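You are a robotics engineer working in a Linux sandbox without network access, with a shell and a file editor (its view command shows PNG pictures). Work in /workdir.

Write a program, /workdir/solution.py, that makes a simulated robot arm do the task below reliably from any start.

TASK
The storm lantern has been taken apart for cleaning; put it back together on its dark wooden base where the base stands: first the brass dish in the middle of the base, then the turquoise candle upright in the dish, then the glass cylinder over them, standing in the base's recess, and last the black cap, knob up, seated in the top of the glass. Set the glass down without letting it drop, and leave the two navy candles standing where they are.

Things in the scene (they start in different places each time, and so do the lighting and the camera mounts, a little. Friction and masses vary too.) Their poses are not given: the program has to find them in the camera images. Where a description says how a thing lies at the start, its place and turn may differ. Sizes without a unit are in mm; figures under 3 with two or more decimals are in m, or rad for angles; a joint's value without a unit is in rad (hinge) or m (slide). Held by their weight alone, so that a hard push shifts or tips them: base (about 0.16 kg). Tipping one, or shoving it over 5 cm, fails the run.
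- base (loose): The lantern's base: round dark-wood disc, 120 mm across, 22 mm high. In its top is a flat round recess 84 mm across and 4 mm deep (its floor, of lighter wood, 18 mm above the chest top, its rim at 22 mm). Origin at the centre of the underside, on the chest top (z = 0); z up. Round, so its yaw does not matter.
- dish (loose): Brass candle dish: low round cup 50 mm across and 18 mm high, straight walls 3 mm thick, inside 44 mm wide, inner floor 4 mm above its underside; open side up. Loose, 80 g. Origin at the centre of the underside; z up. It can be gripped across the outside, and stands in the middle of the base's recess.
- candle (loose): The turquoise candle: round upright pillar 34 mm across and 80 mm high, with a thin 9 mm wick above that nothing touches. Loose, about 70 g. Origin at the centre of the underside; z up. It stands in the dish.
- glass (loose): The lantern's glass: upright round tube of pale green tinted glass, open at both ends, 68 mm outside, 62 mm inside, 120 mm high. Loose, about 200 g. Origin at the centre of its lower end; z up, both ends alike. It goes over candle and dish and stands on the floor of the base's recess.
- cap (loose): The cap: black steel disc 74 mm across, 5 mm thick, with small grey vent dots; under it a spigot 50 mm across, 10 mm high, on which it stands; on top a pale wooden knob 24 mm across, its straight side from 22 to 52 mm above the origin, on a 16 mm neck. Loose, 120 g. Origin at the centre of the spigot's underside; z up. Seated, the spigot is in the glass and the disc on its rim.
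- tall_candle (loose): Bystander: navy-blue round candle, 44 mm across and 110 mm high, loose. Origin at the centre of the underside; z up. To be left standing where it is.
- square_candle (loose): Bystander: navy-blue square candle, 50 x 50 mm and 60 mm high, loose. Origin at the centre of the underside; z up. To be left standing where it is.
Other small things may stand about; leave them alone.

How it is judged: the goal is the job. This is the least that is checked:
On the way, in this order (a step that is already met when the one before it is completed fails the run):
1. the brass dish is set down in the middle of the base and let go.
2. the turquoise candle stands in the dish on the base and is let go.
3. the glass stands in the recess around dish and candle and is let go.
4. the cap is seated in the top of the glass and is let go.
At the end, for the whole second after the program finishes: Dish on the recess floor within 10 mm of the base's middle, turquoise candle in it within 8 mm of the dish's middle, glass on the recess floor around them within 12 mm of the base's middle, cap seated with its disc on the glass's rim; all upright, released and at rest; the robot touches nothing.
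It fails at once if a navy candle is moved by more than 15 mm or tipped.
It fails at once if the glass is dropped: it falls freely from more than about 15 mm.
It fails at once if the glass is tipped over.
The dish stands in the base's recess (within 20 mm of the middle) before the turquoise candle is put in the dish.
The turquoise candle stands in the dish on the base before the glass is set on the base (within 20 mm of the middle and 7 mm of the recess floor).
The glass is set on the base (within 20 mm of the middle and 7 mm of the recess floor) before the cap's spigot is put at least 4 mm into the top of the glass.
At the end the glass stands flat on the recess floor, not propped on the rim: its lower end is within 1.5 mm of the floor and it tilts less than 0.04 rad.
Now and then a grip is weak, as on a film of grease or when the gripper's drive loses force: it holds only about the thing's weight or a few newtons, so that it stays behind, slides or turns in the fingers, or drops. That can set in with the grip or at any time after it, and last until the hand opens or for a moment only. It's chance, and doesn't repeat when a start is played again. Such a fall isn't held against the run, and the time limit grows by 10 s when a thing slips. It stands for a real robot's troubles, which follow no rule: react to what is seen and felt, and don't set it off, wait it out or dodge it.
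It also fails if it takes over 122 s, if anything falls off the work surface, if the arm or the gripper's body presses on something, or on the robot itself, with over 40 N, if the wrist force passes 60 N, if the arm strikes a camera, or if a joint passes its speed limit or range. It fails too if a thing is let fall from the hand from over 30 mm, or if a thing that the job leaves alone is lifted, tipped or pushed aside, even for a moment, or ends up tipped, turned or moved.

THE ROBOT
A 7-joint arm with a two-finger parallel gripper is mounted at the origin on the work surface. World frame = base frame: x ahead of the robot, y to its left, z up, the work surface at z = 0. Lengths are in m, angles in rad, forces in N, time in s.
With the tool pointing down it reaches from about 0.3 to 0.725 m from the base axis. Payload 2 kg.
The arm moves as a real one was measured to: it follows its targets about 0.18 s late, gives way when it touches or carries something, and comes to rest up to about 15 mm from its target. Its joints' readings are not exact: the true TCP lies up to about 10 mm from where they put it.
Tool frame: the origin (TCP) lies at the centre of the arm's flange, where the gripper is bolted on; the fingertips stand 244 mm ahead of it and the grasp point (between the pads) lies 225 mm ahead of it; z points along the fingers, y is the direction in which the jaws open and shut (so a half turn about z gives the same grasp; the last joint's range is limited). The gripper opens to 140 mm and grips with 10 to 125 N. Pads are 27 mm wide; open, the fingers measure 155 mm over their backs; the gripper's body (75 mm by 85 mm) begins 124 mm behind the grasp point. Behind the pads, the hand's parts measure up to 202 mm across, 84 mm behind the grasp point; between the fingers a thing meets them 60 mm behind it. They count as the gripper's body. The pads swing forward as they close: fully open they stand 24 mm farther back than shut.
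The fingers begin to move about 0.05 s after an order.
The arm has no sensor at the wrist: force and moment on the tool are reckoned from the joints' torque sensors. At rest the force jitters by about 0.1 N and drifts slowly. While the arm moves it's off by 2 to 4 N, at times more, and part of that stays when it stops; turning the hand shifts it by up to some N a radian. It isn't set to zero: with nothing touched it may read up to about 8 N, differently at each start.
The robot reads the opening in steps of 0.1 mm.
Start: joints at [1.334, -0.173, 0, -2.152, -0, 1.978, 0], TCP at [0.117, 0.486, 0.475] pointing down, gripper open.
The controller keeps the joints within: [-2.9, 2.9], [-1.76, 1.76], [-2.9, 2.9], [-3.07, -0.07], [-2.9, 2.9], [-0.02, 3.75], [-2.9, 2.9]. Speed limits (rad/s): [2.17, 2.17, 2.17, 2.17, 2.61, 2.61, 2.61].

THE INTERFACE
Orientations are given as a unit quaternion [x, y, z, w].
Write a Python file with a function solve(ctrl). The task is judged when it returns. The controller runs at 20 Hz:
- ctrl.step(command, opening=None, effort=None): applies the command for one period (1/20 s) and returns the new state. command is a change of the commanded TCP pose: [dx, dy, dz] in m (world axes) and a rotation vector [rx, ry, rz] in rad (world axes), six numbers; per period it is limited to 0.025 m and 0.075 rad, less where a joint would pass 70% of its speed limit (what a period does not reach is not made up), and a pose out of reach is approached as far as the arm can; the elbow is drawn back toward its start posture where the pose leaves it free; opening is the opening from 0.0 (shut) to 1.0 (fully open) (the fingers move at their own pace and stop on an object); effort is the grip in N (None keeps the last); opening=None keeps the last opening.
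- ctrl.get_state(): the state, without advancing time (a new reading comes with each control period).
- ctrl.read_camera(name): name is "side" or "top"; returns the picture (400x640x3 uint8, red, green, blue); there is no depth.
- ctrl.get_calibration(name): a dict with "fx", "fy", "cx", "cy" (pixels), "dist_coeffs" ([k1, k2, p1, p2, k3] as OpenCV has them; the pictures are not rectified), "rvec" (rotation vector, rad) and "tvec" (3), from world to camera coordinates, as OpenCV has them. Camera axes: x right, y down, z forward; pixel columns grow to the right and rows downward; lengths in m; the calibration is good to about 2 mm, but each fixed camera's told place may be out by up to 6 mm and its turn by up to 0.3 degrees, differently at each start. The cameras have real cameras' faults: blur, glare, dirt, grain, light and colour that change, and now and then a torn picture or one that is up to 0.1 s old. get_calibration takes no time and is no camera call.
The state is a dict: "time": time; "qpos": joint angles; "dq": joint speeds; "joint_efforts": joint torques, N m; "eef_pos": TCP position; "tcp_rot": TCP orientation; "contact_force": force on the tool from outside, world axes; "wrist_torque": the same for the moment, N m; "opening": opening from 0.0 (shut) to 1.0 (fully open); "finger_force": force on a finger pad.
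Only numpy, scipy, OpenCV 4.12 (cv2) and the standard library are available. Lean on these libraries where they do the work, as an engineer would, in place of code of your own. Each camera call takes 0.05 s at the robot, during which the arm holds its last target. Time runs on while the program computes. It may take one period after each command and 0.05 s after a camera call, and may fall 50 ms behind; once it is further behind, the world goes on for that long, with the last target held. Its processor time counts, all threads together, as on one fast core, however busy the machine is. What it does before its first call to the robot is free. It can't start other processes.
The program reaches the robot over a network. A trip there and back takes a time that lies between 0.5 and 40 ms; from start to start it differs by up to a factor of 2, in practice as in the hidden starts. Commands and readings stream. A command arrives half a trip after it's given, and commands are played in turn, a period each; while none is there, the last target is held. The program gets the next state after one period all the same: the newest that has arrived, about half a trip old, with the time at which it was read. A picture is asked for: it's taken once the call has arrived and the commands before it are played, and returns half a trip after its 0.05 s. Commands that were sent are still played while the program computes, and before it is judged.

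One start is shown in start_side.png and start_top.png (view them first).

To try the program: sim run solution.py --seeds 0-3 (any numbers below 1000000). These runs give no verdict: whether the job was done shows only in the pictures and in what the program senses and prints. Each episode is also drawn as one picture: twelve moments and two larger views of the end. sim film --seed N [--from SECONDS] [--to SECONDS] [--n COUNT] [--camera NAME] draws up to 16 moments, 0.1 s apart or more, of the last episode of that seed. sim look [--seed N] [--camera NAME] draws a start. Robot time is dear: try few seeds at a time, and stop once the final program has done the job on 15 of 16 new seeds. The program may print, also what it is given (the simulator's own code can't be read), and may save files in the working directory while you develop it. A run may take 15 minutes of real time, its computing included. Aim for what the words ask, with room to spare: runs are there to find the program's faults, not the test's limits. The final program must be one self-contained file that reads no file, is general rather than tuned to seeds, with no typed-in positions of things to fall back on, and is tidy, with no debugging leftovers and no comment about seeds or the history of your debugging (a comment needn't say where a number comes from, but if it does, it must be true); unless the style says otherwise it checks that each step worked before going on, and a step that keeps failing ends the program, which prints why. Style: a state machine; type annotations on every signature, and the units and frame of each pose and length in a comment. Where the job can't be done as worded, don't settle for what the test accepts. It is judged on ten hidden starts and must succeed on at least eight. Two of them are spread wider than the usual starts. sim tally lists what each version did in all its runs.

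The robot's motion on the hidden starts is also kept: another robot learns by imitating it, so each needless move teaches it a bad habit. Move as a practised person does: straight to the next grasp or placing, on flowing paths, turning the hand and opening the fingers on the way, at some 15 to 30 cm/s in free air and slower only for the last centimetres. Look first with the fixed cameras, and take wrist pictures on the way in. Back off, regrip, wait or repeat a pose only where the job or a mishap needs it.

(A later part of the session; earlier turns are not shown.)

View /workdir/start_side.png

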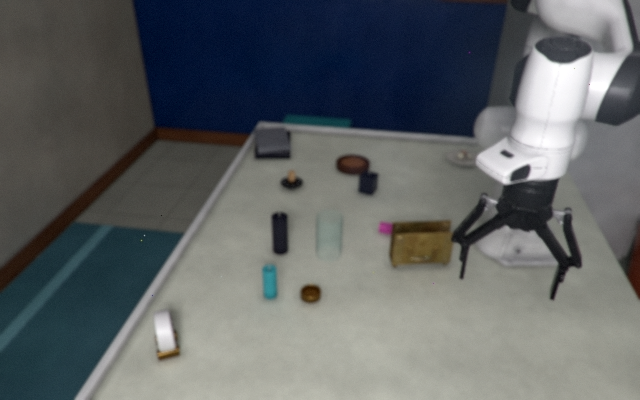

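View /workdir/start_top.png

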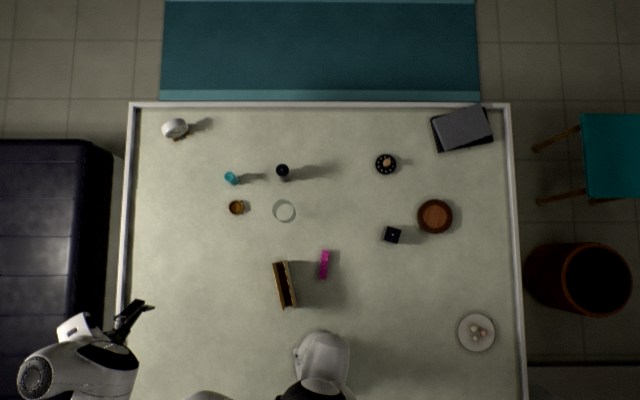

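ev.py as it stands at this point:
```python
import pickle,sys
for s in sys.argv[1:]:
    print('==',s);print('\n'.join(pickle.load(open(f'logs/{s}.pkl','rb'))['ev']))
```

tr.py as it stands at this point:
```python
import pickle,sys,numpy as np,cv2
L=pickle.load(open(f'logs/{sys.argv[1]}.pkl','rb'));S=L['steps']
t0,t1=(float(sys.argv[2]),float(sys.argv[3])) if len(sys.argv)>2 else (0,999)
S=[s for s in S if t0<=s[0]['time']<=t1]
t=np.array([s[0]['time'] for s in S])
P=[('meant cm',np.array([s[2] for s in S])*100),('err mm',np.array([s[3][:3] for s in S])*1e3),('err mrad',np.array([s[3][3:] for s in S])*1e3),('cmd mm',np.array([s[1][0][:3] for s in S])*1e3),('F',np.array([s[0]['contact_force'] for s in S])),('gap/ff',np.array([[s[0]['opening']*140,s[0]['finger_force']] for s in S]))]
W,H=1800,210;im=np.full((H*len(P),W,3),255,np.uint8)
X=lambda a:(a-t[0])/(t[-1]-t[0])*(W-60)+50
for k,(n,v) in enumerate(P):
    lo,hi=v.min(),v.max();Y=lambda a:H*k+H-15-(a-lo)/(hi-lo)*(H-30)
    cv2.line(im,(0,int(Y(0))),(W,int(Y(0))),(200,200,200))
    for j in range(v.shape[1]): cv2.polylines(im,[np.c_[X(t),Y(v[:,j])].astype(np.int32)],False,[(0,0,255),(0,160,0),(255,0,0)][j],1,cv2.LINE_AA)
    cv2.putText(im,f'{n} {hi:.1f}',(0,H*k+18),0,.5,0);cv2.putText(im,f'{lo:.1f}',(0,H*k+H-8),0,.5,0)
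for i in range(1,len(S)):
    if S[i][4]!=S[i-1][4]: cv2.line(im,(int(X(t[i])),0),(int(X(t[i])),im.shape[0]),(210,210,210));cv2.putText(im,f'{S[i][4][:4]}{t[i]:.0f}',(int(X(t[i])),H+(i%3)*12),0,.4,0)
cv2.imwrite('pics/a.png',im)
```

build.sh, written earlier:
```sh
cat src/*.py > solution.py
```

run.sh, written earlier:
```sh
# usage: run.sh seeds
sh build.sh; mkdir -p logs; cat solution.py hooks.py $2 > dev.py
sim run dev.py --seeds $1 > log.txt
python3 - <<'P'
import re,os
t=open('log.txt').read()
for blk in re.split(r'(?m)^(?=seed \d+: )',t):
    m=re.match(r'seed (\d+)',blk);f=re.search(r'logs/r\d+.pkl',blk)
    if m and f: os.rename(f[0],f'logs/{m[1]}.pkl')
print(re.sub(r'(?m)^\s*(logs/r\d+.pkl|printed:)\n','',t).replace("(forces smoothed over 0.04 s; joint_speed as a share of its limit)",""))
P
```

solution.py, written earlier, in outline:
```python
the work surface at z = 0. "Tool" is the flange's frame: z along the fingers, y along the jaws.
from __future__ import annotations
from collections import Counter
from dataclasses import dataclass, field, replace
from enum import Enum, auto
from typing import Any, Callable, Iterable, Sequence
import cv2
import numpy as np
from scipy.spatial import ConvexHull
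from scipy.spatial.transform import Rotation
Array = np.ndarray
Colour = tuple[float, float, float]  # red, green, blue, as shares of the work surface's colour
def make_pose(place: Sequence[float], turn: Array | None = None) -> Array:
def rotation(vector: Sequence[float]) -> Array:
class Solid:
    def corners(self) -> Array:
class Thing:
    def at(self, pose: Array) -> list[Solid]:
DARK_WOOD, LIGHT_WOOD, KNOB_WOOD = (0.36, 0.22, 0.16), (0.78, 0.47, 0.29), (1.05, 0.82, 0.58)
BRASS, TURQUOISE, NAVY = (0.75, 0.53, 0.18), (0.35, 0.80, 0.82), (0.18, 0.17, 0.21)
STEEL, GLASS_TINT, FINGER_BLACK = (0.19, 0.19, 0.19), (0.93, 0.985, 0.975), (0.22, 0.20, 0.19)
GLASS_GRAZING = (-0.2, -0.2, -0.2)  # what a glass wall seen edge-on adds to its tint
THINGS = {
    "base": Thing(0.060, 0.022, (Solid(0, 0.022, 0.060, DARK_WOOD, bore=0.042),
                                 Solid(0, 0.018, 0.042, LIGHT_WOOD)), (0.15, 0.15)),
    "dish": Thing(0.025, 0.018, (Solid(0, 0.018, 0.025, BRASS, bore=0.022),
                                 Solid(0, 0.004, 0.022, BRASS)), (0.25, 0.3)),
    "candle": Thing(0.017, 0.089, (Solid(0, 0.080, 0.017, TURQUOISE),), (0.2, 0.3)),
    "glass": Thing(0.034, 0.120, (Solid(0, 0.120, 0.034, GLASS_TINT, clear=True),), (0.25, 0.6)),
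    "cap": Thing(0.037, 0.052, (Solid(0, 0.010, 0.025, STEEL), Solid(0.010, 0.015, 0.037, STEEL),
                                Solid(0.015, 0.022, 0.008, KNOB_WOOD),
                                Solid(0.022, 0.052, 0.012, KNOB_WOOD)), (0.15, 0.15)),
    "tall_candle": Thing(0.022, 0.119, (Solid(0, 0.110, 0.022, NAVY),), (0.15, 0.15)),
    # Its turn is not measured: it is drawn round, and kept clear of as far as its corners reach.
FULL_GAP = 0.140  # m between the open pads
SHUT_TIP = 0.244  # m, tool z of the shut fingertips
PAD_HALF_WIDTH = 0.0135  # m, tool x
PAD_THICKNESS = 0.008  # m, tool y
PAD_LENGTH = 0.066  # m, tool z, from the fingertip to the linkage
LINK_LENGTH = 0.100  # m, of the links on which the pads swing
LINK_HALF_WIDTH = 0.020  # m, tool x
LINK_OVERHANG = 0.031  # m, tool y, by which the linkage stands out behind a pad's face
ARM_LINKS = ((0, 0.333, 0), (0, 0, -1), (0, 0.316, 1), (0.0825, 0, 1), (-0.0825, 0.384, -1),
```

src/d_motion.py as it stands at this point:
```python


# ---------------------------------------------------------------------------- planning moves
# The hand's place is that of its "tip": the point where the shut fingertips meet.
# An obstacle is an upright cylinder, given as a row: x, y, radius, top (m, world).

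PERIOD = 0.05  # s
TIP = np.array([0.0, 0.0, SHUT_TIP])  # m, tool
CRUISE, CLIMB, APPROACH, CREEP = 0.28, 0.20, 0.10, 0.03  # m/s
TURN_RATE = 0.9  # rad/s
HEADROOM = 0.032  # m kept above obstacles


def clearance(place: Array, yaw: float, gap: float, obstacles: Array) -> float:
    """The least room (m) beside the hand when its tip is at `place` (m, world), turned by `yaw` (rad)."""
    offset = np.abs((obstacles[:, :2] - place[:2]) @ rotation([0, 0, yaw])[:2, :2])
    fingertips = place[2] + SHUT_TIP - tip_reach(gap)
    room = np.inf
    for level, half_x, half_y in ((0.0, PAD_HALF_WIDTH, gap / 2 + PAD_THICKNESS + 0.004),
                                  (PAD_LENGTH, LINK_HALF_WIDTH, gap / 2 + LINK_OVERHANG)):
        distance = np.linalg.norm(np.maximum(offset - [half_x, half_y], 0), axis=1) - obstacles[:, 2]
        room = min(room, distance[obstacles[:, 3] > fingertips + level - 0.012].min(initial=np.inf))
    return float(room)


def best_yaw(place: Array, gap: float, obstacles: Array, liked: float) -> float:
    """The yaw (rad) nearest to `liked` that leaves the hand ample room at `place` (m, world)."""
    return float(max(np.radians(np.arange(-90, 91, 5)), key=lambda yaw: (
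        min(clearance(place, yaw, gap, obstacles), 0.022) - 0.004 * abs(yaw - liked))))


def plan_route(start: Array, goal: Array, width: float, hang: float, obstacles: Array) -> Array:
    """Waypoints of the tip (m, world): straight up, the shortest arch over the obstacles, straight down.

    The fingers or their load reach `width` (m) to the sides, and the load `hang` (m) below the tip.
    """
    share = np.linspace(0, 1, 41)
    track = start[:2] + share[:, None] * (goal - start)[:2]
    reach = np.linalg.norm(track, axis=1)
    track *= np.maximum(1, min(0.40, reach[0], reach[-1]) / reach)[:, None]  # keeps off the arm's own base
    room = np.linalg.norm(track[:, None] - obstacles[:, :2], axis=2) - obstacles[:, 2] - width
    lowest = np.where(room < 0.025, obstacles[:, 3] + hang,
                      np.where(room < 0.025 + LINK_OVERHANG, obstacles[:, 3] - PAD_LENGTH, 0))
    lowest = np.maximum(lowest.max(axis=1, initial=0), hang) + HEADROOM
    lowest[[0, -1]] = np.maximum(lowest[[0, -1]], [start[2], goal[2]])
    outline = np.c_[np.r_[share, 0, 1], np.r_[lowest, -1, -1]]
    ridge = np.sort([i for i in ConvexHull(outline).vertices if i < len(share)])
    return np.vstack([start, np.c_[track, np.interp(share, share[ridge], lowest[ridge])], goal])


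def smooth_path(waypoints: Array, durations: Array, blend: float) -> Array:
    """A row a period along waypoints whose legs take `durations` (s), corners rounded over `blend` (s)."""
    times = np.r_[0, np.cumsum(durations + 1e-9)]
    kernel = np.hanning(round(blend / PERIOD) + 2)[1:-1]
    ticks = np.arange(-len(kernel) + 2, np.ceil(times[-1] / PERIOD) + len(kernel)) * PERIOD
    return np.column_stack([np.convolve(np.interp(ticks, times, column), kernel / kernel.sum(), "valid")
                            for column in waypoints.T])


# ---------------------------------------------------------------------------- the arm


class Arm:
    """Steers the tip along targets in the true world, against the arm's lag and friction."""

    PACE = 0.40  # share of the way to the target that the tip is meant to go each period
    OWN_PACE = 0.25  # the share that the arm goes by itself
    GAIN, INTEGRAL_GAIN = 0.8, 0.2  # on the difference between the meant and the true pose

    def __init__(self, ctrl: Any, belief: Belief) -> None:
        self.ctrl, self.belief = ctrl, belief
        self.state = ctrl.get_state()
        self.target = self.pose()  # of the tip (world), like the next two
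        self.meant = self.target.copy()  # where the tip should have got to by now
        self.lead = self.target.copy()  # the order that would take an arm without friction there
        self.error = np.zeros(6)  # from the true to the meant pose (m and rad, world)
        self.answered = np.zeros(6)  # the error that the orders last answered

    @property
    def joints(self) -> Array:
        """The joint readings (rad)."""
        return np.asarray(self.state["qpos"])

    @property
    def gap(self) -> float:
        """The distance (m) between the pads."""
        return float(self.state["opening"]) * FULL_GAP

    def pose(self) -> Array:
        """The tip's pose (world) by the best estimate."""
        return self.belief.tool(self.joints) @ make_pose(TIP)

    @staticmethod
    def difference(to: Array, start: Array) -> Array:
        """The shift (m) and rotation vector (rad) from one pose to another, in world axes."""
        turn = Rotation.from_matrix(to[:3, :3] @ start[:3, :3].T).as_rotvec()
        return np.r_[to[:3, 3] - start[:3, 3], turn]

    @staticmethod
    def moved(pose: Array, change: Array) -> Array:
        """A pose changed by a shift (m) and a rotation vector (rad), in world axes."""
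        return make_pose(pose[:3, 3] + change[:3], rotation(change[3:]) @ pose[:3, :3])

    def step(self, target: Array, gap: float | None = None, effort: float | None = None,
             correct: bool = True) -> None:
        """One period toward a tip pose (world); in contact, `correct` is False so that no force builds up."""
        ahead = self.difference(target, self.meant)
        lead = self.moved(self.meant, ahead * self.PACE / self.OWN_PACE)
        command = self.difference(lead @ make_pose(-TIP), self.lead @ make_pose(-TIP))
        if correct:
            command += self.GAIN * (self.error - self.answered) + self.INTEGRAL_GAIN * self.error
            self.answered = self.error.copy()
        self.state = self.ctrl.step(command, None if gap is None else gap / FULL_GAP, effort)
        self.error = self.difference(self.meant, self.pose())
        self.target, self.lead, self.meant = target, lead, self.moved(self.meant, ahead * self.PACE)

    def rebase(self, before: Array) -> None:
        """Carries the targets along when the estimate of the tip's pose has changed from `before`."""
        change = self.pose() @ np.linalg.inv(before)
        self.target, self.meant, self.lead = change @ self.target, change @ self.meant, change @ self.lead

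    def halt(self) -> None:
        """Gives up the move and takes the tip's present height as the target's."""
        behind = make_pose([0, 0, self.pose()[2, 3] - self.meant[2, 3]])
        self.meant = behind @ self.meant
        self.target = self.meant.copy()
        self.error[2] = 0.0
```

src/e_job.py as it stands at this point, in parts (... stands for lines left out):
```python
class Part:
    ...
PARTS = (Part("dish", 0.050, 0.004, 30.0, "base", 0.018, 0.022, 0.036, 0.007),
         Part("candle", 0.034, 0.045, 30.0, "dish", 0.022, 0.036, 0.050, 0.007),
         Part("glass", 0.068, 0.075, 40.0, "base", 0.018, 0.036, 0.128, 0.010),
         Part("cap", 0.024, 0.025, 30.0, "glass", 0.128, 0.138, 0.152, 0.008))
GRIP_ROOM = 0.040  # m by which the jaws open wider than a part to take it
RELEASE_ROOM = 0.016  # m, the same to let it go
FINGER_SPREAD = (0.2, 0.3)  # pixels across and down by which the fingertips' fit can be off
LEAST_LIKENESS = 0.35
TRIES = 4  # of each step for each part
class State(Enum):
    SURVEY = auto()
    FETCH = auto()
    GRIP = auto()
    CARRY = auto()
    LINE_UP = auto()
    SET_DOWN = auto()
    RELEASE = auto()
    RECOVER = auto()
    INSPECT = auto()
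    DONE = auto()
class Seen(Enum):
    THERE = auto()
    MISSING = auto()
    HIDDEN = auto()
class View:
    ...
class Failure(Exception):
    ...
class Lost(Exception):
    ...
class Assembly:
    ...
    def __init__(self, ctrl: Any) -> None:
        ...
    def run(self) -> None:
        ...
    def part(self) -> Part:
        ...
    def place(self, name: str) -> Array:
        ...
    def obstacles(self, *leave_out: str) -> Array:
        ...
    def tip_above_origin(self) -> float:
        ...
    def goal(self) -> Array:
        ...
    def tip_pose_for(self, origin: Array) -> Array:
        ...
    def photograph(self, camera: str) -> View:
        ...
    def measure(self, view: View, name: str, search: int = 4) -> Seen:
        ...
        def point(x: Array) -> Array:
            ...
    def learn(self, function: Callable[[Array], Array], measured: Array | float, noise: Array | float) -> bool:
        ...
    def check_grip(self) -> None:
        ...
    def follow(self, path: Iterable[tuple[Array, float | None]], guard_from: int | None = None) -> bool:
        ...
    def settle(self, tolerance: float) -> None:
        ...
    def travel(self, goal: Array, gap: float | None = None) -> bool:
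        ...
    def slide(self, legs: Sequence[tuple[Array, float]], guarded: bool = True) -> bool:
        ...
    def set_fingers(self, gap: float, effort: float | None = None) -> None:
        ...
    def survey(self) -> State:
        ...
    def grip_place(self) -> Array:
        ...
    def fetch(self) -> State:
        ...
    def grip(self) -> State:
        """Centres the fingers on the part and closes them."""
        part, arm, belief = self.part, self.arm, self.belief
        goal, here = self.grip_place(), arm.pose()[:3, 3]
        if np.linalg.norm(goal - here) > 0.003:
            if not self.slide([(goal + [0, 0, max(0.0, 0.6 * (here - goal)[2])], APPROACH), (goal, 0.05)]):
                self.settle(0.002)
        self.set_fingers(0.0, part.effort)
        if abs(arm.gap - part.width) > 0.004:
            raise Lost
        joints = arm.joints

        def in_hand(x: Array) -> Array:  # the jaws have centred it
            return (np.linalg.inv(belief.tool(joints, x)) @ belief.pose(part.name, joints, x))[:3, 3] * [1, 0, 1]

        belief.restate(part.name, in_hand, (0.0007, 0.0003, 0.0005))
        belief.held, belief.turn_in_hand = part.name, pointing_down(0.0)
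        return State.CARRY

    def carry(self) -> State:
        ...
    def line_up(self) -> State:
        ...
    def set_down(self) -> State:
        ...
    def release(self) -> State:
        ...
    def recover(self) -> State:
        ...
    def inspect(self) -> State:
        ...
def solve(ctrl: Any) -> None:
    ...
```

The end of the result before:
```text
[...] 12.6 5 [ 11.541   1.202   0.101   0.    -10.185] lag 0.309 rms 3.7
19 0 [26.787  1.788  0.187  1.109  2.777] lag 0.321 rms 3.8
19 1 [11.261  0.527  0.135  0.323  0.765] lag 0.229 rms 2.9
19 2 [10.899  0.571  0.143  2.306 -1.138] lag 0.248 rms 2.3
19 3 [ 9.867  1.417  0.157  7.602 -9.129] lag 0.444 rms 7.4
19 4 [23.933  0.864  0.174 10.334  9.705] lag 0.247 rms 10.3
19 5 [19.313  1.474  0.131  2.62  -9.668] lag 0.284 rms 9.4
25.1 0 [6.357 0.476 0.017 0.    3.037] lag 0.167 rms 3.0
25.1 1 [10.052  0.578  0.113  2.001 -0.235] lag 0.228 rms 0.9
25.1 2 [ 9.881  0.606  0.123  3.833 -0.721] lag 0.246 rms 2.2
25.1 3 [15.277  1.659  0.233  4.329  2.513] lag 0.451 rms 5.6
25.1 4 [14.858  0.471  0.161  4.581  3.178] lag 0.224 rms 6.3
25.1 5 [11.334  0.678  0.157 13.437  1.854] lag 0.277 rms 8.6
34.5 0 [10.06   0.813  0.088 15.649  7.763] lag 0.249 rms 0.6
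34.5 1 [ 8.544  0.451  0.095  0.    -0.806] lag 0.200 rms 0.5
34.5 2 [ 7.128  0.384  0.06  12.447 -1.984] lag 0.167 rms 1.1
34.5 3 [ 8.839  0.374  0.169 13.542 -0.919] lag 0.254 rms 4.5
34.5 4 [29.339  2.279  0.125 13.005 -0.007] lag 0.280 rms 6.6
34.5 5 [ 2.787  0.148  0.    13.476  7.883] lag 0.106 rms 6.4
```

```bash
cd /workdir; python3 - <<'E'
p='src/d_motion.py';s=open(p).read()
a=s.index('    PACE = 0.40');b=s.index('    @property\n    def joints')
s=s[:a]+'''    # The share of a move that the arm still lags by, 1, 2, ... periods after it was ordered.
    LAG = np.array([1.0, 1.0, 0.96, 0.77, 0.52, 0.27, 0.08, -0.04, -0.09, -0.09, -0.07, -0.04, -0.02])
    GAIN = 0.13  # share of the error that is added to the order each period

    def __init__(self, ctrl: Any, belief: Belief) -> None:
        self.ctrl, self.belief = ctrl, belief
        self.state = ctrl.get_state()
        self.target = self.pose()  # of the tip (world), like the next two
        self.ordered = self.target  # the target that the last order answered
        self.meant = self.target  # where an arm without friction would have got to by now
        self.moves = np.zeros((len(self.LAG), 6))  # the target's last changes, newest first
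        self.error = np.zeros(6)  # from the true to the meant pose (m and rad, world)

'''+s[b:]
a=s.index('        ahead = self.difference(target');
s=s[:a]+'''        command = self.difference(target @ make_pose(-TIP), self.ordered @ make_pose(-TIP))
        if correct:
            command += self.GAIN * self.error
        self.state = self.ctrl.step(command, None if gap is None else gap / FULL_GAP, effort)
        self.moves = np.vstack([self.difference(target, self.target), self.moves[:-1]])
        self.target = self.ordered = target
        self.meant = self.moved(target, -self.LAG @ self.moves)
        self.error = self.difference(self.meant, self.pose())

    def rebase(self, before: Array) -> None:
        """Carries the targets along when the estimate of the tip's pose has changed from `before`."""
        change = self.difference(self.pose(), before)
        self.target, self.ordered = self.moved(self.target, change), self.moved(self.ordered, change)

    def halt(self) -> None:
        """Gives up a move down: the tip's present height becomes the target's."""
        self.target = make_pose([*self.target[:2, 3], self.pose()[2, 3]], self.target[:3, :3])
        self.moves[:, 2] = self.error[2] = 0.0
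'''
open(p,'w').write(s)
p='src/e_job.py';s=open(p).read()
s=s.replace("abs(arm.gap - part.width) > 0.004","not -0.006 < arm.gap - part.width < 0.003")
open(p,'w').write(s)
from scipy import signal;import numpy as np
t=np.arange(0,1,.001);y=signal.step(([100],[1,12,100]),T=t)[1];print((1-np.interp(np.arange(1,15)*.05-.12,t,y)).round(2))
E
sh run.sh 1; python3 ev.py 1; python3 tr.py 1
```

View /workdir/pics/a.png

```text
[ 1.    1.    0.96  0.77  0.53  0.3   0.11 -0.01 -0.07 -0.09 -0.09 -0.07
 -0.05 -0.03]
seed 1: ran (46.54 s, 1.62 s of it while the program computed)
  peaks : {'wrist_N': 6.85, 'joint_speed': 0.52}
    The lantern is assembled.
    offsets dish [-1.1  4.8] candle [7.6 0. ] glass [0.9 4.7] cap [0.8 1.3]
seed 1 drawn, picture: /workdir/pics/film_29_1.png
1 run

== 1
  0.0 SURVEY dish tip [117.4 486.5 231.9] err [ 0.  0. -0.] yaw 0 gap 140.0 ff 0
  1.9 FETCH dish tip [117.4 486.5 231.9] err [ 0.  0. -0.] yaw 0 gap 140.0 ff 0
  6.8     side fingers THERE d=3.50,2.50 sd=0.15,0.19 like=0.89
  6.8 GRIP dish tip [685.2  42.2  18.7] err [-3.1  0.5 -6.9] yaw 40 gap 90.0 ff 0
  8.7 CARRY dish tip [700.9  45.7   0. ] err [-3.2  0.6 -7. ] yaw 40 gap 47.5 ff 31 inhand [ -2.6  -0.  244. ] off [155.2  92.8 -18. ]
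 10.3 LINE_UP dish tip [536.9 -46.2  40.4] err [-3.3  0.9 -5.9] yaw 0 gap 47.5 ff 31 inhand [ -2.6  -0.  244. ] off [-9.3  2.5 22.4]
 11.6     side fingers THERE d=0.11,-0.51 sd=0.22,0.37 like=0.96
 11.6     side dish THERE d=0.60,1.72 sd=0.33,0.54 like=0.92
 11.6 SET_DOWN dish tip [544.3 -46.5  40.8] err [-3.3  2.6 -3.8] yaw 0 gap 47.5 ff 31 inhand [ -3.9  -0.  246.9] off [-4.5  3.2 19.9]
 12.7 RELEASE dish tip [547.8 -49.5  19.4] err [-3.4  2.7 -3.3] yaw 0 gap 47.5 ff 31 inhand [ -3.8  -0.1 245.8] off [-0.7  0.5 -0.3]
 13.0 FETCH candle tip [551.9 -50.3  18.7] err [-3.4  2.7 -3.3] yaw 0 gap 66.0 ff 0
 15.4     side fingers THERE d=-1.86,0.03 sd=0.18,0.29 like=0.77
 15.6     top dish HIDDEN
 15.6     side dish THERE d=-1.26,0.30 sd=0.56,0.45 like=0.79
 15.6 GRIP candle tip [709.9 -43.9 144.3] err [ 0.1  5.3 -4. ] yaw 0 gap 74.0 ff 0
 18.7 CARRY candle tip [698.5 -46.   46.1] err [-0.8  5.4 -3.8] yaw 0 gap 32.2 ff 29 inhand [ -2.7  -0.  290.1] off [152.    1.2 -22. ]
 20.1 LINE_UP candle tip [534.1 -46.8 102.9] err [-0.9  4.7 -3.1] yaw 0 gap 32.2 ff 29 inhand [ -2.7  -0.  290.1] off [-13.6   0.5  34.8]
 21.3     side fingers THERE d=1.20,0.07 sd=0.27,0.43 like=0.92
 21.3     side candle THERE d=-1.96,0.18 sd=0.18,0.35 like=0.73
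 21.3 SET_DOWN candle tip [545.6 -46.   98.2] err [-1.8  5.6 -2.3] yaw 0 gap 32.2 ff 29 inhand [  1.4  -0.  291. ] off [ 3.9  0.4 29.2]
 22.7 RELEASE candle tip [549.  -47.6  68.6] err [-2.   5.8 -1.8] yaw 0 gap 32.2 ff 30 inhand [  1.4  -0.1 290.7] off [ 6.5 -1.1 -0.2]
 23.0 FETCH glass tip [549.1 -47.6  67.4] err [-2.   5.8 -1.8] yaw 0 gap 50.0 ff 0
 26.7     side fingers THERE d=-0.48,0.30 sd=0.12,0.19 like=0.92
 26.9     top candle THERE d=-0.97,-0.52 sd=0.13,0.19 like=0.53
 26.9     side candle HIDDEN
 26.9 GRIP glass tip [565.2 278.5  71. ] err [-3.   5.7 -1.4] yaw 0 gap 108.0 ff 0
 27.3 CARRY glass tip [561.6 276.7  73.5] err [-3.   5.6 -1.4] yaw 0 gap 66.2 ff 41 inhand [  0.3  -0.  317.5] off [ 18.3 323.1 -18. ]
 29.3 LINE_UP glass tip [534.5 -46.1 207.3] err [-0.1  6.8 -1.4] yaw 0 gap 66.2 ff 41 inhand [  0.3  -0.  317.5] off [-10.8   1.9 115.8]
 30.2     side fingers THERE d=-0.00,0.22 sd=0.16,0.22 like=0.91
 30.2     side glass THERE d=-0.73,-1.14 sd=0.30,0.62 like=0.62
 30.2 SET_DOWN glass tip [544.1 -48.4 198.5] err [ 0.   6.9 -1.8] yaw 0 gap 66.2 ff 41 inhand [  1.1   0.  317. ] off [  1.1  -0.9 107.4]
 32.5 RELEASE glass tip [543.7 -47.1  90.5] err [-1.   6.8 -1.3] yaw 0 gap 66.2 ff 42 inhand [  1.1   0.  316.7] off [ 0.9  0.4 -0.1]
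 32.7 FETCH cap tip [543.8 -47.2  89.8] err [-1.   6.8 -1.3] yaw 0 gap 84.0 ff 0
 36.5     side fingers THERE d=-0.28,-2.43 sd=0.37,1.34 like=0.92
 36.8     top glass THERE d=-0.51,-1.13 sd=0.45,0.30 like=0.54
 36.8     side glass HIDDEN
 36.8 GRIP cap tip [454.3 305.7  24.1] err [-3.   4.  -0.5] yaw 0 gap 64.0 ff 0
 38.3 CARRY cap tip [447.5 304.4  25.8] err [-3.   4.  -0.5] yaw 0 gap 22.3 ff 30 inhand [  0.4   0.  269.8] off [ -97.7  351.3 -128. ]
 40.5 LINE_UP cap tip [538.  -49.6 182.5] err [ 0.2  6.6 -1. ] yaw 0 gap 22.3 ff 30 inhand [  0.4   0.  269.8] off [-7.6 -2.8 28.7]
 41.7     side fingers THERE d=0.72,-0.20 sd=0.32,1.13 like=0.87
 41.8     side cap THERE d=-0.00,0.50 sd=0.20,0.21 like=0.82
 41.8 SET_DOWN cap tip [552.4 -47.7 178.1] err [-1.   6.6 -1. ] yaw 0 gap 22.3 ff 30 inhand [  0.7  -0.  270.4] off [ 7.5 -0.7 23.7]
 43.0 RELEASE cap tip [544.5 -46.8 154.2] err [-1.2  6.8 -0.4] yaw 0 gap 22.3 ff 30 inhand [  0.7  -0.  270.4] off [-0.3  0.3 -0.2]
 43.2 INSPECT cap tip [545.2 -46.8 154.4] err [-1.2  6.8 -0.4] yaw 0 gap 40.0 ff 0
 45.1     side cap THERE d=-0.70,0.51 sd=0.15,0.15 like=0.80
```

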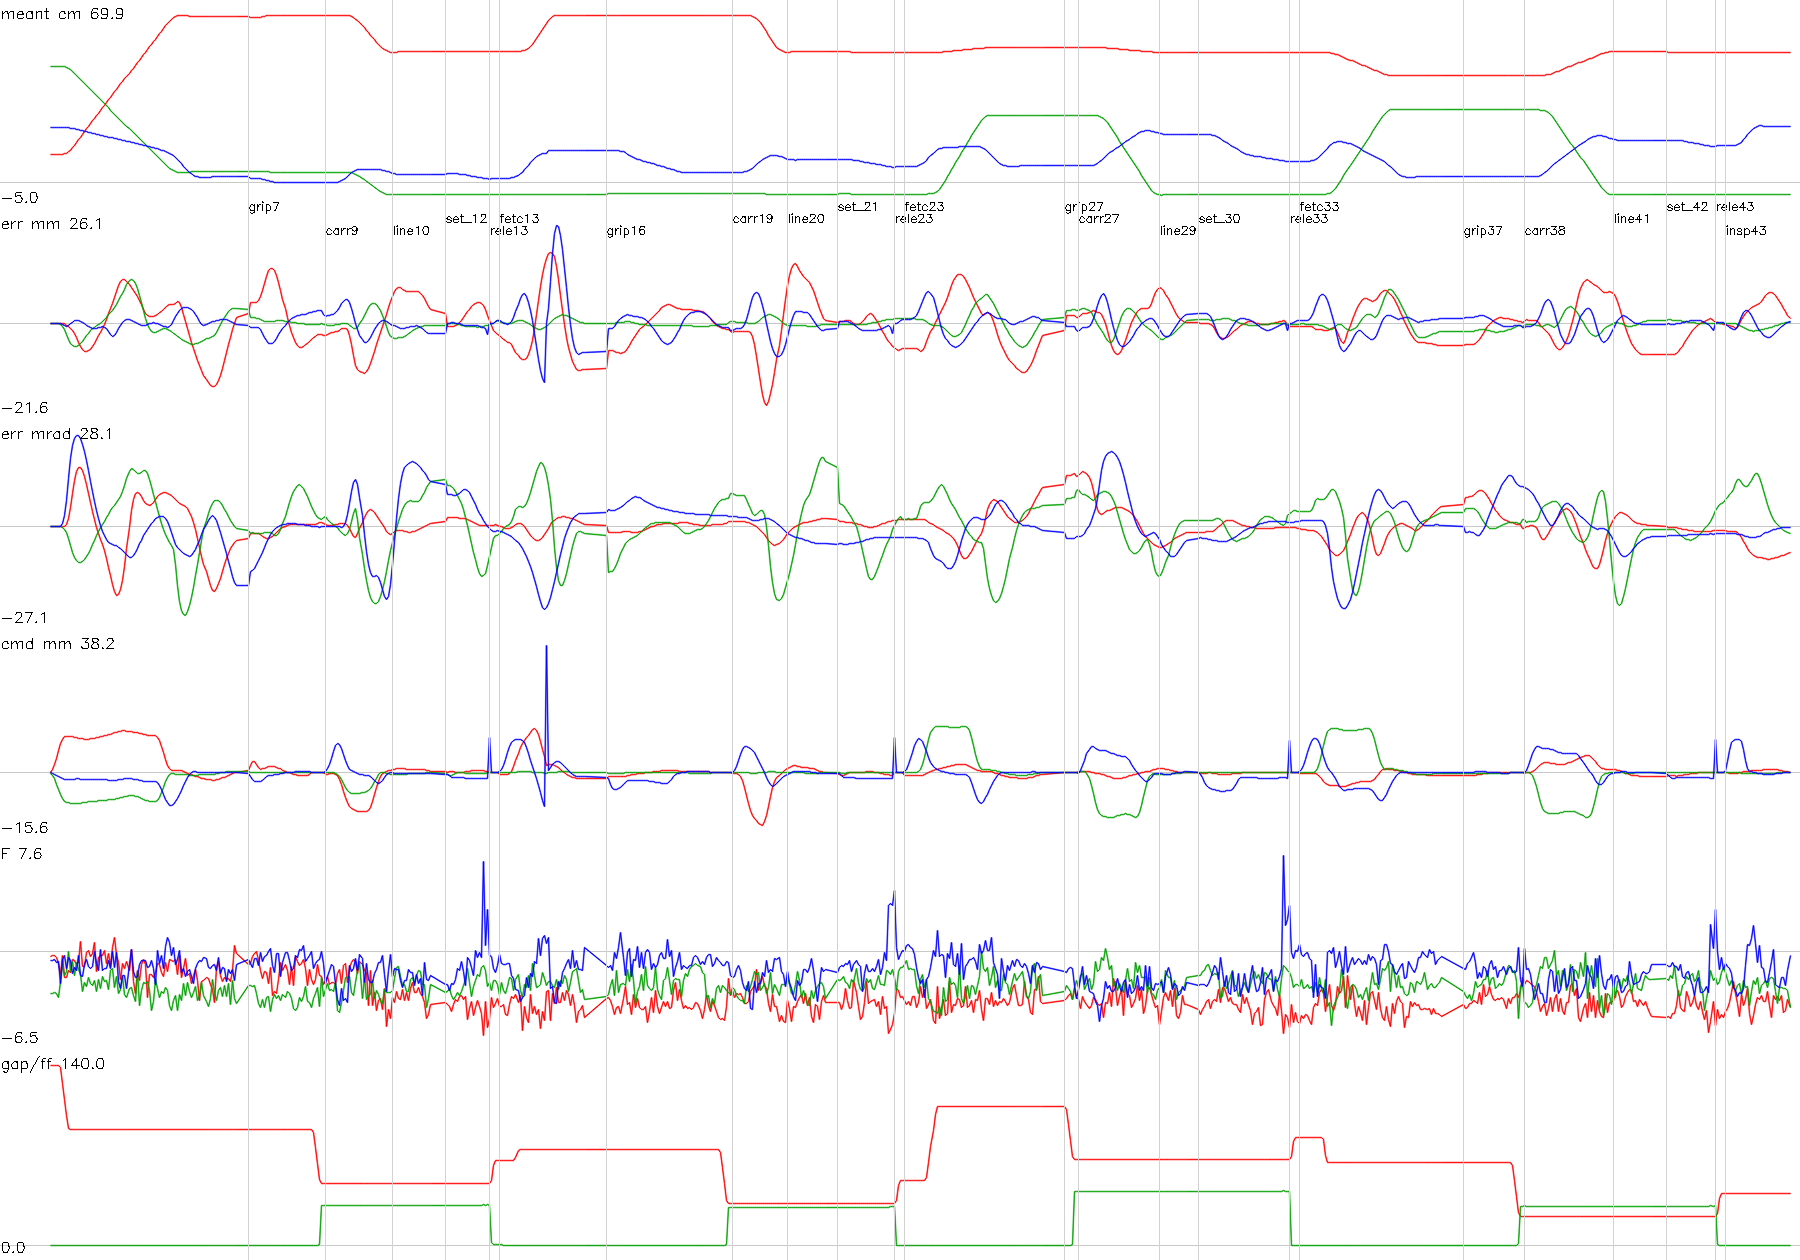

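```bash
cd /workdir; cat > dyn.py <<'E'
import pickle,numpy as np
from scipy.spatial.transform import Rotation as R
from solution import link_poses
MS=[4.97,.647,3.23,3.59,1.23,1.67,.735+1.3]
COM=np.array([[.004,.002,-.05],[-.003,-.029,.003],[.028,.039,-.067],[-.053,.104,.027],[-.012,.041,-.038],[.06,-.014,-.01],[.005,0,.03]])
def JM(q):
    P=link_poses(q);z=np.array([p[:3,2] for p in P]);o=np.array([p[:3,3] for p in P]);o6=o.copy()
    J=np.vstack([np.cross(z,o[6]-o).T,z.T]);M=np.zeros((7,7))
    for i in range(7):
        c=P[i][:3,:3]@COM[i]+o[i];Jv=np.cross(z,c-o).T;Jv[:,i+1:]=0;Jw=z.T.copy();Jw[:,i+1:]=0
        M+=MS[i]*Jv.T@Jv+[.02,.02,.025,.025,.025,.004,.01][i]*Jw.T@Jw
    return J,M,P[-1]
def load(name):
    if name=='p2':
        log=pickle.load(open('p2.pkl','rb'))[0];st=[l[2] for l in log]
        Cp=np.array([l[0] for l in log]);Cr=R.from_euler('z',[l[1] for l in log])*R.from_euler('x',np.pi)
    else:
        S=pickle.load(open(f'logs/{name}.pkl','rb'))['steps'];st=[s[0] for s in S];D=np.array([s[1][0] for s in S]);
        n=np.linalg.norm(D[:,:3],axis=1);D[:,:3]*=np.minimum(1,.025/(n+1e-9))[:,None]
        T0=link_poses(np.array([1.334,-.173,0,-2.152,0,1.978,0]))[-1]
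        Cp=np.cumsum(D[:,:3],0)+T0[:3,3];r=[R.from_matrix(T0[:3,:3])]
        for d in D: r.append(R.from_rotvec(d[3:])*r[-1])
        Cr=R.concatenate(r[1:])
    g=lambda k:np.array([s[k] for s in st])
    return dict(t=g('time'),q=g('qpos'),dq=g('dq'),p=g('eef_pos'),r=R.from_quat(g('tcp_rot')),Cp=Cp,Cr=Cr,ff=g('finger_force'),F=g('contact_force'),tau=g('joint_efforts'))
E
cat > idn2.py <<'E'
from dyn import *
from scipy.optimize import least_squares
np.set_printoptions(precision=3,suppress=True,linewidth=200)
for names in(['0','p2'],['1']):
  rows=[]
  for nm in names:
    d=load(nm);t=d['t'];n=len(t)
    for i in range(6,n-2):
        if t[i+2]-t[i-6]>.42 or abs(d['F'][i,2]-np.median(d['F'][:,2]))>3 or (nm=='0' and t[i]>36): continue
        J,M,_=JM(d['q'][i])
        E=np.array([np.r_[d['Cp'][i-k]-d['p'][i],(d['Cr'][i-k]*d['r'][i].inv()).as_rotvec()] for k in range(5)])
        v=(d['q'][i+1]-d['q'][i-1])/.1;a=(d['q'][i+1]-2*d['q'][i]+d['q'][i-1])/.0025
        rows.append((J,M,E,v,a))
  J,M,E,v,a=map(np.array,zip(*rows));Jt=J.transpose(0,2,1)
  Kq=np.array([40,30,50,25,35,25,10.]);Kqd=np.array([4,6,5,5,3,2,1.])
  def res(p,ret=False):
    dl=p[0];k=int(dl);e=E[:,k]*(1-dl+k)+E[:,k+1]*(dl-k)
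    Kp=Jt@(np.r_[[p[1]]*3,[p[2]]*3][:,None]*J)+np.diag(Kq*p[3]);Kd=Jt@(np.r_[[p[4]]*3,[p[5]]*3][:,None]*J)+np.diag(Kqd*p[6])
    tau=(Kd@v[...,None]+(M*p[7]+np.eye(7)*p[8])@a[...,None])[...,0]+p[10:17]*np.tanh(v/p[9])
    r=(e-(J@np.linalg.solve(Kp,tau[...,None]))[...,0]-p[17:23])*[1e3,1e3,1e3,300,300,300]
    return r if ret else np.r_[r.ravel(),(p[3]-1)*1000]
  p0=np.r_[1.5,400,15,1,37,2,1,1,.1,.02,[.8]*7,[0]*6]
  r=least_squares(res,p0,loss='soft_l1',x_scale=np.abs(p0)+.01,bounds=(np.r_[0,[-np.inf]*22],np.r_[3.9,[np.inf]*22]))
  print(names,len(J),r.x[:10],'\n',r.x[10:17],r.x[17:]*1e3,res(r.x,1).std(0))
  m=np.abs(v).max(1)>.15;print('fast',res(r.x,1)[m].std(0))
  # redundancy: share of the joint speed in the null space
  N=np.array([np.linalg.svd(j)[2][-1] for j in J]);N*=np.sign(N[:,2:3]);print('null',np.std((N*v).sum(1)),np.std(v,0))
d=load('1');print(d['q'][::40])
E
python3 idn2.py
```

```text
['0', 'p2'] 889 [  1.916 500.724  19.696   1.     45.653   2.67    1.309   1.051   0.027   0.001] 
 [0.88  1.055 0.558 1.2   1.02  0.442 0.64 ] [-2.977 -0.335  0.408  2.548 -2.22   6.566] [2.115 1.719 1.879 1.596 1.568 2.042]
fast [2.173 2.026 1.764 1.531 1.435 1.593]
null 0.07947504573826251 [0.16  0.242 0.138 0.214 0.071 0.219 0.399]
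['1'] 715 [  1.946 519.204  20.08    1.     45.815   2.348   1.256   1.112   0.017   0.001] 
 [0.724 1.233 0.576 1.341 1.098 0.443 0.693] [-2.684 -0.911 -0.113  3.18  -1.101  5.953] [1.762 1.102 1.964 2.534 1.187 2.279]
fast [1.382 1.361 2.037 2.342 0.93  1.49 ]
null 0.07130000580339492 [0.143 0.233 0.106 0.268 0.057 0.175 0.223]
[[ 1.334 -0.174 -0.    -2.151 -0.     1.978  0.   ]
 [ 0.816 -0.11  -0.398 -2.246 -0.068  2.156 -0.488]
 [ 0.237  0.683 -0.221 -1.515  0.194  2.186 -0.743]
 [ 0.15   0.693 -0.106 -1.534  0.084  2.232 -0.68 ]
 [ 0.081  0.201 -0.168 -2.184  0.05   2.382 -0.155]
 [-0.003  0.241 -0.091 -2.209  0.032  2.448 -0.11 ]
 [-0.031  0.531 -0.051 -1.496  0.023  2.022 -0.091]
 [-0.047  0.549 -0.031 -1.579  0.017  2.142 -0.074]
 [-0.056  0.595 -0.021 -1.579  0.012  2.197 -0.074]
 [-0.075  0.086 -0.019 -2.207 -0.     2.327 -0.094]
 [-0.078  0.165 -0.019 -2.189 -0.001  2.369 -0.094]
 [ 0.287  0.356  0.175 -1.83  -0.074  2.168  0.506]
 [ 0.369  0.34   0.094 -1.907 -0.057  2.265  0.508]
 [ 0.053 -0.022 -0.151 -2.057 -0.002  2.048 -0.099]
 [-0.021  0.09  -0.079 -2.185  0.008  2.29  -0.099]
 [ 0.039 -0.06   0.085 -2.187  0.008  2.126  0.102]
 [ 0.406  0.236  0.18  -2.229 -0.08   2.474  0.648]
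 [ 0.484  0.214  0.104 -2.256 -0.043  2.483  0.634]
 [ 0.131 -0.004 -0.232 -2.082 -0.008  2.076 -0.097]
 [ 0.023  0.028 -0.123 -2.118  0.002  2.16  -0.098]
 [-0.036 -0.039 -0.067 -1.994  0.002  1.966 -0.098]]
```

```bash
cd /workdir; cat > plant.py <<'E'
from dyn import *
from solution import rotation
import cv2
Q0=np.array([1.334,-.173,0,-2.152,0,1.978,0])
Kq=np.array([40,30,50,25,35,25,10.]);Kqd=np.array([4,6,5,5,3,2,1.])
P0=np.r_[.07,400,15,.78,37,2,1,.85,.05,.025,.63,.9,.45,1.,.83,.35,.52,[0]*7]
class Plant:
    def __init__(s,p=P0):
        s.p=p;s.q=Q0.copy();s.v=np.zeros(7);s.qc=Q0.copy();s.T=link_poses(Q0)[-1];s.hist=[Q0.copy()]*8;s.t=0;s.fr=np.zeros(7);s.gap=1.
    def order(s,d):
        s.T=s.T.copy();s.T[:3,3]+=d[:3];s.T[:3,:3]=rotation(d[3:])@s.T[:3,:3]
        for it in range(2):
            J,_,T=JM(s.qc);e=np.r_[s.T[:3,3]-T[:3,3],cv2.Rodrigues(s.T[:3,:3]@T[:3,:3].T)[0].ravel()];Ji=np.linalg.pinv(J)
            s.qc=s.qc+Ji@e+(it==0)*s.p[9]*(np.eye(7)-Ji@J)@(Q0-s.qc)
    def tick(s):
        p=s.p;s.hist=s.hist[1:]+[s.qc.copy()];H=np.array(s.hist)
        J,M,_=JM(s.q);M=M*p[7]+np.eye(7)*abs(p[8])
        Kp=J.T@(np.r_[[p[1]]*3,[p[2]]*3][:,None]*J)+np.diag(Kq*p[3]);Kd=J.T@(np.r_[[p[4]]*3,[p[5]]*3][:,None]*J)+np.diag(Kqd*p[6])
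        h=.01;A=M+h*Kd
        for k in range(5):
            x=6+(k+.5)/5-p[0]/.05;i=int(x);qc=H[i]+(H[min(i+1,7)]-H[i])*(x-i)
            b=M@s.v+h*(Kp@(qc-s.q)+p[17:24]);v=s.v.copy()
            for it in range(5):
                v=np.linalg.solve(A+np.diag(h*np.abs(p[10:17])/np.hypot(v,.0007 if it>1 else .004)),b)
            s.v=v;s.q=s.q+h*v
        s.t+=.05
    def get_state(s):
        T=link_poses(s.q)[-1]
        return dict(time=s.t,qpos=s.q.copy(),dq=s.v.copy(),eef_pos=T[:3,3],opening=s.gap,contact_force=np.zeros(3),finger_force=0.)
    def step(s,d,o=None,e=None):
        s.order(np.asarray(d));s.tick();return s.get_state()
def replay(p,d,n):
    s=Plant(p);out=[];Tp=s.T[:3,3];Tr=R.from_matrix(s.T[:3,:3])
    for i in range(n):
        if i:
            for k in range(int(round((d['t'][i]-d['t'][i-1])/.05))-1): s.tick()
        s.step(np.r_[d['Cp'][i]-Tp,(d['Cr'][i]*Tr.inv()).as_rotvec()]);Tp,Tr=d['Cp'][i],d['Cr'][i]
        T=link_poses(s.q)[-1];out.append(np.r_[(T[:3,3]-d['p'][i])*1e3,(R.from_matrix(T[:3,:3])*d['r'][i].inv()).as_rotvec()*250,(s.q[2]-d['q'][i,2])*100])
    return np.array(out)
E
cat > idn3.py <<'E'
from plant import *
from multiprocessing import Pool
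np.set_printoptions(precision=3,suppress=True,linewidth=200)
D=[(load('1'),270),(load('p2'),228),(load('0'),330)]
def f(p): return np.vstack([replay(p,d,n) for d,n in D])
if __name__=='__main__':
  p=P0.copy();sc=np.maximum(np.abs(P0),[0]*17+[.5]*7)
  with Pool(4) as pool:
    for it in range(7):
        r=f(p);print(r.std(0),r.mean(0),flush=True)
        Jc=np.array([(x-r).ravel() for x in pool.map(f,[p+e*sc*.03 for e in np.eye(24)])]).T/.03
        w=1/(1+(r.ravel()/2)**2);pr=np.eye(24)*30;pr[1,1]=1e6
        p=p-sc*np.linalg.solve(Jc.T@(Jc*w[:,None])+pr,Jc.T@(w*r.ravel())+pr@((p-P0)/sc))
  print(p);np.save('plant.npy',p)
E
time OPENBLAS_NUM_THREADS=1 python3 idn3.py
```

```text
[ 2.416  3.299  2.446  3.148  1.65   2.33  25.44 ] [ -1.21   -1.634  -0.375  -0.056  -0.346   0.625 -30.97 ]
[ 1.129  1.737  1.428  2.791  1.357  1.66  25.216] [ -0.622  -0.707  -0.181  -0.016  -0.146   0.35  -29.332]
[ 1.145  1.575  1.354  2.727  1.325  1.66  25.183] [ -0.463  -0.514  -0.199   0.019  -0.106   0.185 -28.645]
[ 1.188  1.516  1.349  2.707  1.323  1.677 25.19 ] [ -0.447  -0.419  -0.221   0.038  -0.108   0.134 -28.231]
[ 1.216  1.488  1.357  2.699  1.32   1.685 25.219] [ -0.457  -0.369  -0.233   0.058  -0.116   0.114 -27.946]
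[ 1.232  1.474  1.367  2.694  1.313  1.687 25.263] [ -0.468  -0.338  -0.24    0.079  -0.122   0.104 -27.726]
[ 1.243  1.469  1.378  2.694  1.304  1.684 25.302] [ -0.475  -0.318  -0.246   0.1    -0.128   0.098 -27.541]
[  0.099 399.999  14.333   0.71   37.07    1.962   0.9     0.798   0.      0.06    0.398   0.864   0.347   1.015   0.763   0.311   0.442  -0.48    0.185   0.697   0.321   0.036   0.009   0.13 ]

real	1m35.340s
user	5m18.816s
sys	0m0.224s
```

```bash
cd /workdir; sed -i 's/@(Q0-s.qc)/@((Q0-s.qc)*[0,0,1,0,0,0,0])/; s/.85,.05,.025,/.85,.05,.08,/' plant.py; OPENBLAS_NUM_THREADS=1 python3 idn3.py
```

```text
[2.379 3.323 2.602 1.12  0.884 1.639 5.975] [-1.248 -1.367 -0.256  0.357 -0.044  0.641  5.305]
[0.86  1.32  1.388 0.724 0.654 0.676 1.705] [-0.559 -0.297 -0.264 -0.099 -0.1    0.012 -1.306]
[0.882 1.111 1.336 0.473 0.58  0.626 1.511] [-0.386 -0.205 -0.312  0.028  0.007 -0.021 -0.448]
[0.911 1.038 1.341 0.461 0.58  0.626 1.465] [-0.369 -0.182 -0.334  0.027  0.022 -0.015 -0.256]
[0.925 1.007 1.346 0.46  0.583 0.628 1.444] [-0.374 -0.172 -0.342  0.026  0.026 -0.011 -0.18 ]
[0.931 0.992 1.349 0.46  0.584 0.63  1.434] [-0.379 -0.167 -0.345  0.025  0.028 -0.01  -0.143]
[0.934 0.984 1.351 0.461 0.585 0.63  1.429] [-0.382 -0.164 -0.346  0.025  0.029 -0.009 -0.122]
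[  0.095 399.99   14.093   0.839  38.21    1.968   1.035   0.838   0.031   0.041   0.646   0.933   0.407   1.13    0.854   0.4     0.523  -0.06    0.257  -0.116   0.346  -0.019  -0.003   0.133]
```

```bash
cd /workdir; python3 - <<'E'
p='src/d_motion.py';s=open(p).read()
s=s.replace('''    GAIN = 0.13  # share of the error that is added to the order each period
''','''    # The arm's springs, dampers and dry friction, fitted to its recorded motion: those that act at the
    # flange (m and rad, world axes), and those that act in the joints.
    FLANGE_SPRINGS, FLANGE_DAMPERS = np.diag([400.0] * 3 + [14.0] * 3), np.diag([38.0] * 3 + [2.0] * 3)
    JOINT_SPRINGS, JOINT_DAMPERS = np.diag([34.0, 25, 42, 21, 29, 21, 8.4]), np.diag([4.0, 6, 5, 5, 3, 2, 1])
    FRICTION = np.array([0.65, 0.93, 0.41, 1.13, 0.85, 0.40, 0.52])  # N m
    ELBOW_RETURN = 0.8  # 1/s, at which the controller draws the third joint back to zero
    GAIN = 0.05  # share of the error that is added to the order each period
    URGE = 2.0  # 1/s, speed at which the joints are meant to move per unit of error
    BREAKAWAY = 0.01  # rad/s, joint speed from which friction is made up for nearly in full
    SHARE = 0.9
    EASE = 0.5
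    TAU = 0.12
    W = np.array([0.5, 0.5, 0.0])
''')
s=s.replace('''        self.error = np.zeros(6)  # from''','''        self.push = np.zeros(6)  # by which the orders lead the target against friction (m and rad, world)
        self.error = np.zeros(6)  # from''')
a=s.index('        command = self.difference(target @');b=s.index('        self.target = self.ordered = target')
s=s[:a]+'''        self.moves = np.vstack([self.difference(target, self.target), self.moves[:-1]])
        command = self.difference(target @ make_pose(-TIP), self.ordered @ make_pose(-TIP))
        if correct:
            more = self.EASE * (self.drag(self.W @ self.moves[:3] / PERIOD, self.URGE * self.error) - self.push)
            self.push += more
            command += more + self.GAIN * self.at_flange(self.error)
        self.state = self.ctrl.step(command, None if gap is None else gap / FULL_GAP, effort)
'''+s[b:]
s=s.replace('''    def step(self, target''','''    def at_flange(self, change: Array) -> Array:
        """The flange's share of a small shift (m) and turn (rad) of the tip, all in world axes."""
        return np.r_[change[:3] - np.cross(change[3:], self.target[:3, :3] @ TIP), change[3:]]

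    def drag(self, speed: Array, urge: Array) -> Array:
        """How far (m and rad, world) the order must lead to overcome the joints' friction.

        The tip is to move at `speed`, and at `urge` to make up its error (m/s and rad/s, world).
        """
        poses = np.array(link_poses(self.joints))
        axes, places = poses[:, :3, 2], poses[:, :3, 3]
        jacobian = np.vstack([np.cross(axes, places[-1] - places).T, axes.T])
        inverse = np.linalg.pinv(jacobian)
        elbow = (np.eye(7) - inverse @ jacobian)[2] * -self.ELBOW_RETURN * self.joints[2]
        rates = inverse @ self.at_flange(speed) + elbow
        springs = jacobian.T @ self.FLANGE_SPRINGS @ jacobian + self.JOINT_SPRINGS
        dampers = jacobian.T @ self.FLANGE_DAMPERS @ jacobian + self.JOINT_DAMPERS
        torque = self.SHARE * self.FRICTION * np.tanh((rates + inverse @ self.at_flange(urge)) / self.BREAKAWAY)
        return jacobian @ (np.linalg.solve(springs, torque + dampers @ rates) - self.TAU * rates)

    def step(self, target''')
open(p,'w').write(s)
E
sh build.sh
cat > tune.py <<'E'
import sys
from plant import *
from solution import *
from multiprocessing import Pool
np.set_printoptions(precision=2,suppress=True,linewidth=200)
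PP=np.load('plant.npy');cal=pickle.load(open('logs/1.pkl','rb'))['told']
def trial(a):
    cfg,seed=a
    for k,v in cfg.items(): setattr(Arm,k,np.array(v) if k=='W' else v)
    rng=np.random.default_rng(seed);p=PP.copy();p[10:17]*=rng.uniform(.8,1.2,7);p[0]+=rng.uniform(-.01,.02)
    c=Plant(p);c.get_calibration=lambda n:cal[n]
    A=Assembly(c);A.obstacles=lambda *a:np.array([[*g[:2],.03,g[2]+.04] for g in G]);arm=A.arm;E=[];C=[]
    st=c.step
    def step(d,*a): E.append(arm.error.copy());C.append(d);return st(d)
    c.step=step;G=[np.array([0,1,0])];out=[]
    for k in range(4):
        r,th=rng.uniform(.42,.71),rng.uniform(-.8,.8);g=np.array([r*np.cos(th),r*np.sin(th),rng.uniform(.04,.15)]);G=[G[-1],g]
        A.travel(make_pose(g,pointing_down(rng.choice([0,0,rng.uniform(-1,1)]))));n=len(E);t=c.t
        arr=np.linalg.norm(np.array(E)[-6:,:2],axis=1).max();A.settle(.003);t=c.t-t;e0=np.linalg.norm(arm.error[:3])
        for i in range(6): c.tick()
        d=rng.normal(0,.002,3)*[1,1,0];z=arm.target[:3,3]+d;n=len(E)
        A.slide([(z-[0,0,.003],.04),(z-[0,0,.028],CREEP)]);e=np.array(E[n:])
        out.append([arr*1e3,t,e0*1e3,np.linalg.norm(e[13:,:2],axis=1).max()*1e3,np.linalg.norm(e[-1,3:5])*1e3,np.linalg.norm(np.array(E)[:,:3],axis=1).max()*1e3,np.abs(np.diff(np.array(C)[:,:3],2,axis=0)).mean()*1e3])
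        G[-1]=g-[0,0,.03]
    return out
if __name__=='__main__':
  base={k:getattr(Arm,k) for k in'GAIN URGE BREAKAWAY SHARE EASE TAU W'.split()}
  with Pool(4) as pool:
    for cfg in eval(sys.argv[1]):
        r=np.vstack(pool.map(trial,[({**base,**cfg},s) for s in range(8)]));print(r.mean(0),r.max(0),cfg,flush=True)
E
echo "arrive_xy settle_t err_settled mouth_xy tilt maxerr rough"; time OPENBLAS_NUM_THREADS=1 python3 tune.py "[{'SHARE':0,'GAIN':.13},{},{'GAIN':.1},{'GAIN':.02},{'URGE':1},{'URGE':4},{'URGE':0,'GAIN':.1},{'SHARE':.7},{'SHARE':1.05},{'EASE':.8},{'W':[1,0,0]},{'W':[0,.5,.5]},{'TAU':.1},{'TAU':.14},{'BREAKAWAY':.02},{'BREAKAWAY':.005}]"
```

```text
arrive_xy settle_t err_settled mouth_xy tilt maxerr rough
[ 6.6   0.97  3.19  3.98  3.98 11.33  0.11] [11.13  1.    6.39  7.96 16.68 16.03  0.12] {'SHARE': 0, 'GAIN': 0.13}
[3.21 0.42 2.29 0.84 2.16 7.17 0.31] [6.47 0.9  2.99 2.09 6.02 9.36 0.38] {}
[3.48 0.44 1.86 0.89 1.24 7.43 0.32] [ 6.89  0.85  2.98  1.52  5.58 10.52  0.39] {'GAIN': 0.1}
[3.03 0.38 2.32 1.19 3.99 7.24 0.32] [ 5.5   1.    3.37  2.5  10.6   9.7   0.39] {'GAIN': 0.02}
[3.31 0.46 2.43 0.9  2.38 7.18 0.3 ] [6.34 0.85 3.   2.02 6.03 9.28 0.35] {'URGE': 1}
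[3.07 0.39 2.17 0.79 1.99 7.16 0.34] [6.58 0.95 2.97 2.04 5.99 9.47 0.44] {'URGE': 4}
[3.63 0.65 2.44 2.41 3.25 7.42 0.28] [ 7.43  1.    3.88  4.99 11.03 11.08  0.34] {'URGE': 0, 'GAIN': 0.1}
[3.8  0.5  2.48 1.1  3.14 7.52 0.25] [7.11 1.   3.77 2.23 7.98 9.65 0.31] {'SHARE': 0.7}
[3.   0.42 2.02 0.72 1.49 7.22 0.36] [6.26 0.6  2.96 1.78 4.05 9.25 0.43] {'SHARE': 1.05}
[3.51 0.39 2.17 0.89 2.2  7.26 0.53] [ 7.6   0.95  2.97  2.25  5.82 10.07  0.65] {'EASE': 0.8}
[3.58 0.42 2.26 0.89 2.24 7.55 0.32] [ 8.08  1.    2.98  2.18  5.88 10.71  0.4 ] {'W': [1, 0, 0]}
[2.95 0.43 2.27 0.79 2.02 7.01 0.32] [5.91 0.75 2.99 1.87 6.13 9.46 0.37] {'W': [0, 0.5, 0.5]}
[3.95 0.45 2.3  1.16 1.95 9.06 0.32] [ 7.49  1.    3.06  2.11  5.76 11.55  0.38] {'TAU': 0.1}
[5.31 0.7  2.91 0.81 1.91 8.16 0.29] [10.74  1.    4.    1.58  5.07 11.3   0.35] {'TAU': 0.14}
[3.22 0.41 2.34 1.03 3.14 7.2  0.25] [6.28 0.9  2.98 2.23 6.56 9.35 0.3 ] {'BREAKAWAY': 0.02}
[3.2  0.42 2.3  0.82 1.73 7.19 0.37] [6.46 0.9  2.99 2.31 6.39 9.37 0.46] {'BREAKAWAY': 0.005}

real	0m49.010s
user	2m43.047s
sys	0m0.362s
```

```bash
cd /workdir; sed -i 's/GAIN = 0.05 /GAIN = 0.07 /; s/URGE = 2.0/URGE = 3.0/; s/SHARE = 0.9/SHARE = 1.0/; s/np.array(\[0.5, 0.5, 0.0\])/np.array([0, 0.5, 0.5])/' src/d_motion.py; sh build.sh; OPENBLAS_NUM_THREADS=1 python3 tune.py "[{},{'TAU':.11},{'TAU':.115},{'TAU':.11,'EASE':.35},{'TAU':.11,'W':[0,0,1]},{'TAU':.11,'GAIN':.1},{'TAU':.11,'URGE':6}]"
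```

```text
[2.97 0.41 1.87 0.61 1.08 7.2  0.35] [6.22 0.65 2.97 1.61 2.74 9.82 0.43] {}
[3.18 0.47 1.96 0.76 1.09 8.11 0.35] [ 6.63  0.75  2.98  1.69  2.7  10.07  0.41] {'TAU': 0.11}
[2.92 0.43 1.88 0.65 1.06 7.56 0.35] [5.57 0.7  2.93 1.81 2.71 9.79 0.42] {'TAU': 0.115}
[3.53 0.54 1.94 0.95 1.1  8.71 0.26] [ 6.57  0.9   2.89  1.95  3.09 10.54  0.3 ] {'TAU': 0.11, 'EASE': 0.35}
[3.32 0.5  1.92 0.91 1.08 8.33 0.36] [ 6.69  0.85  2.81  1.76  3.2  10.19  0.42] {'TAU': 0.11, 'W': [0, 0, 1]}
[3.53 0.47 2.16 0.91 0.91 8.27 0.36] [ 6.97  0.85  3.13  1.82  2.06 11.1   0.44] {'TAU': 0.11, 'GAIN': 0.1}
[3.02 0.4  1.87 0.69 0.88 8.12 0.4 ] [ 6.32  0.8   2.86  1.59  2.31 10.71  0.49] {'TAU': 0.11, 'URGE': 6}
```

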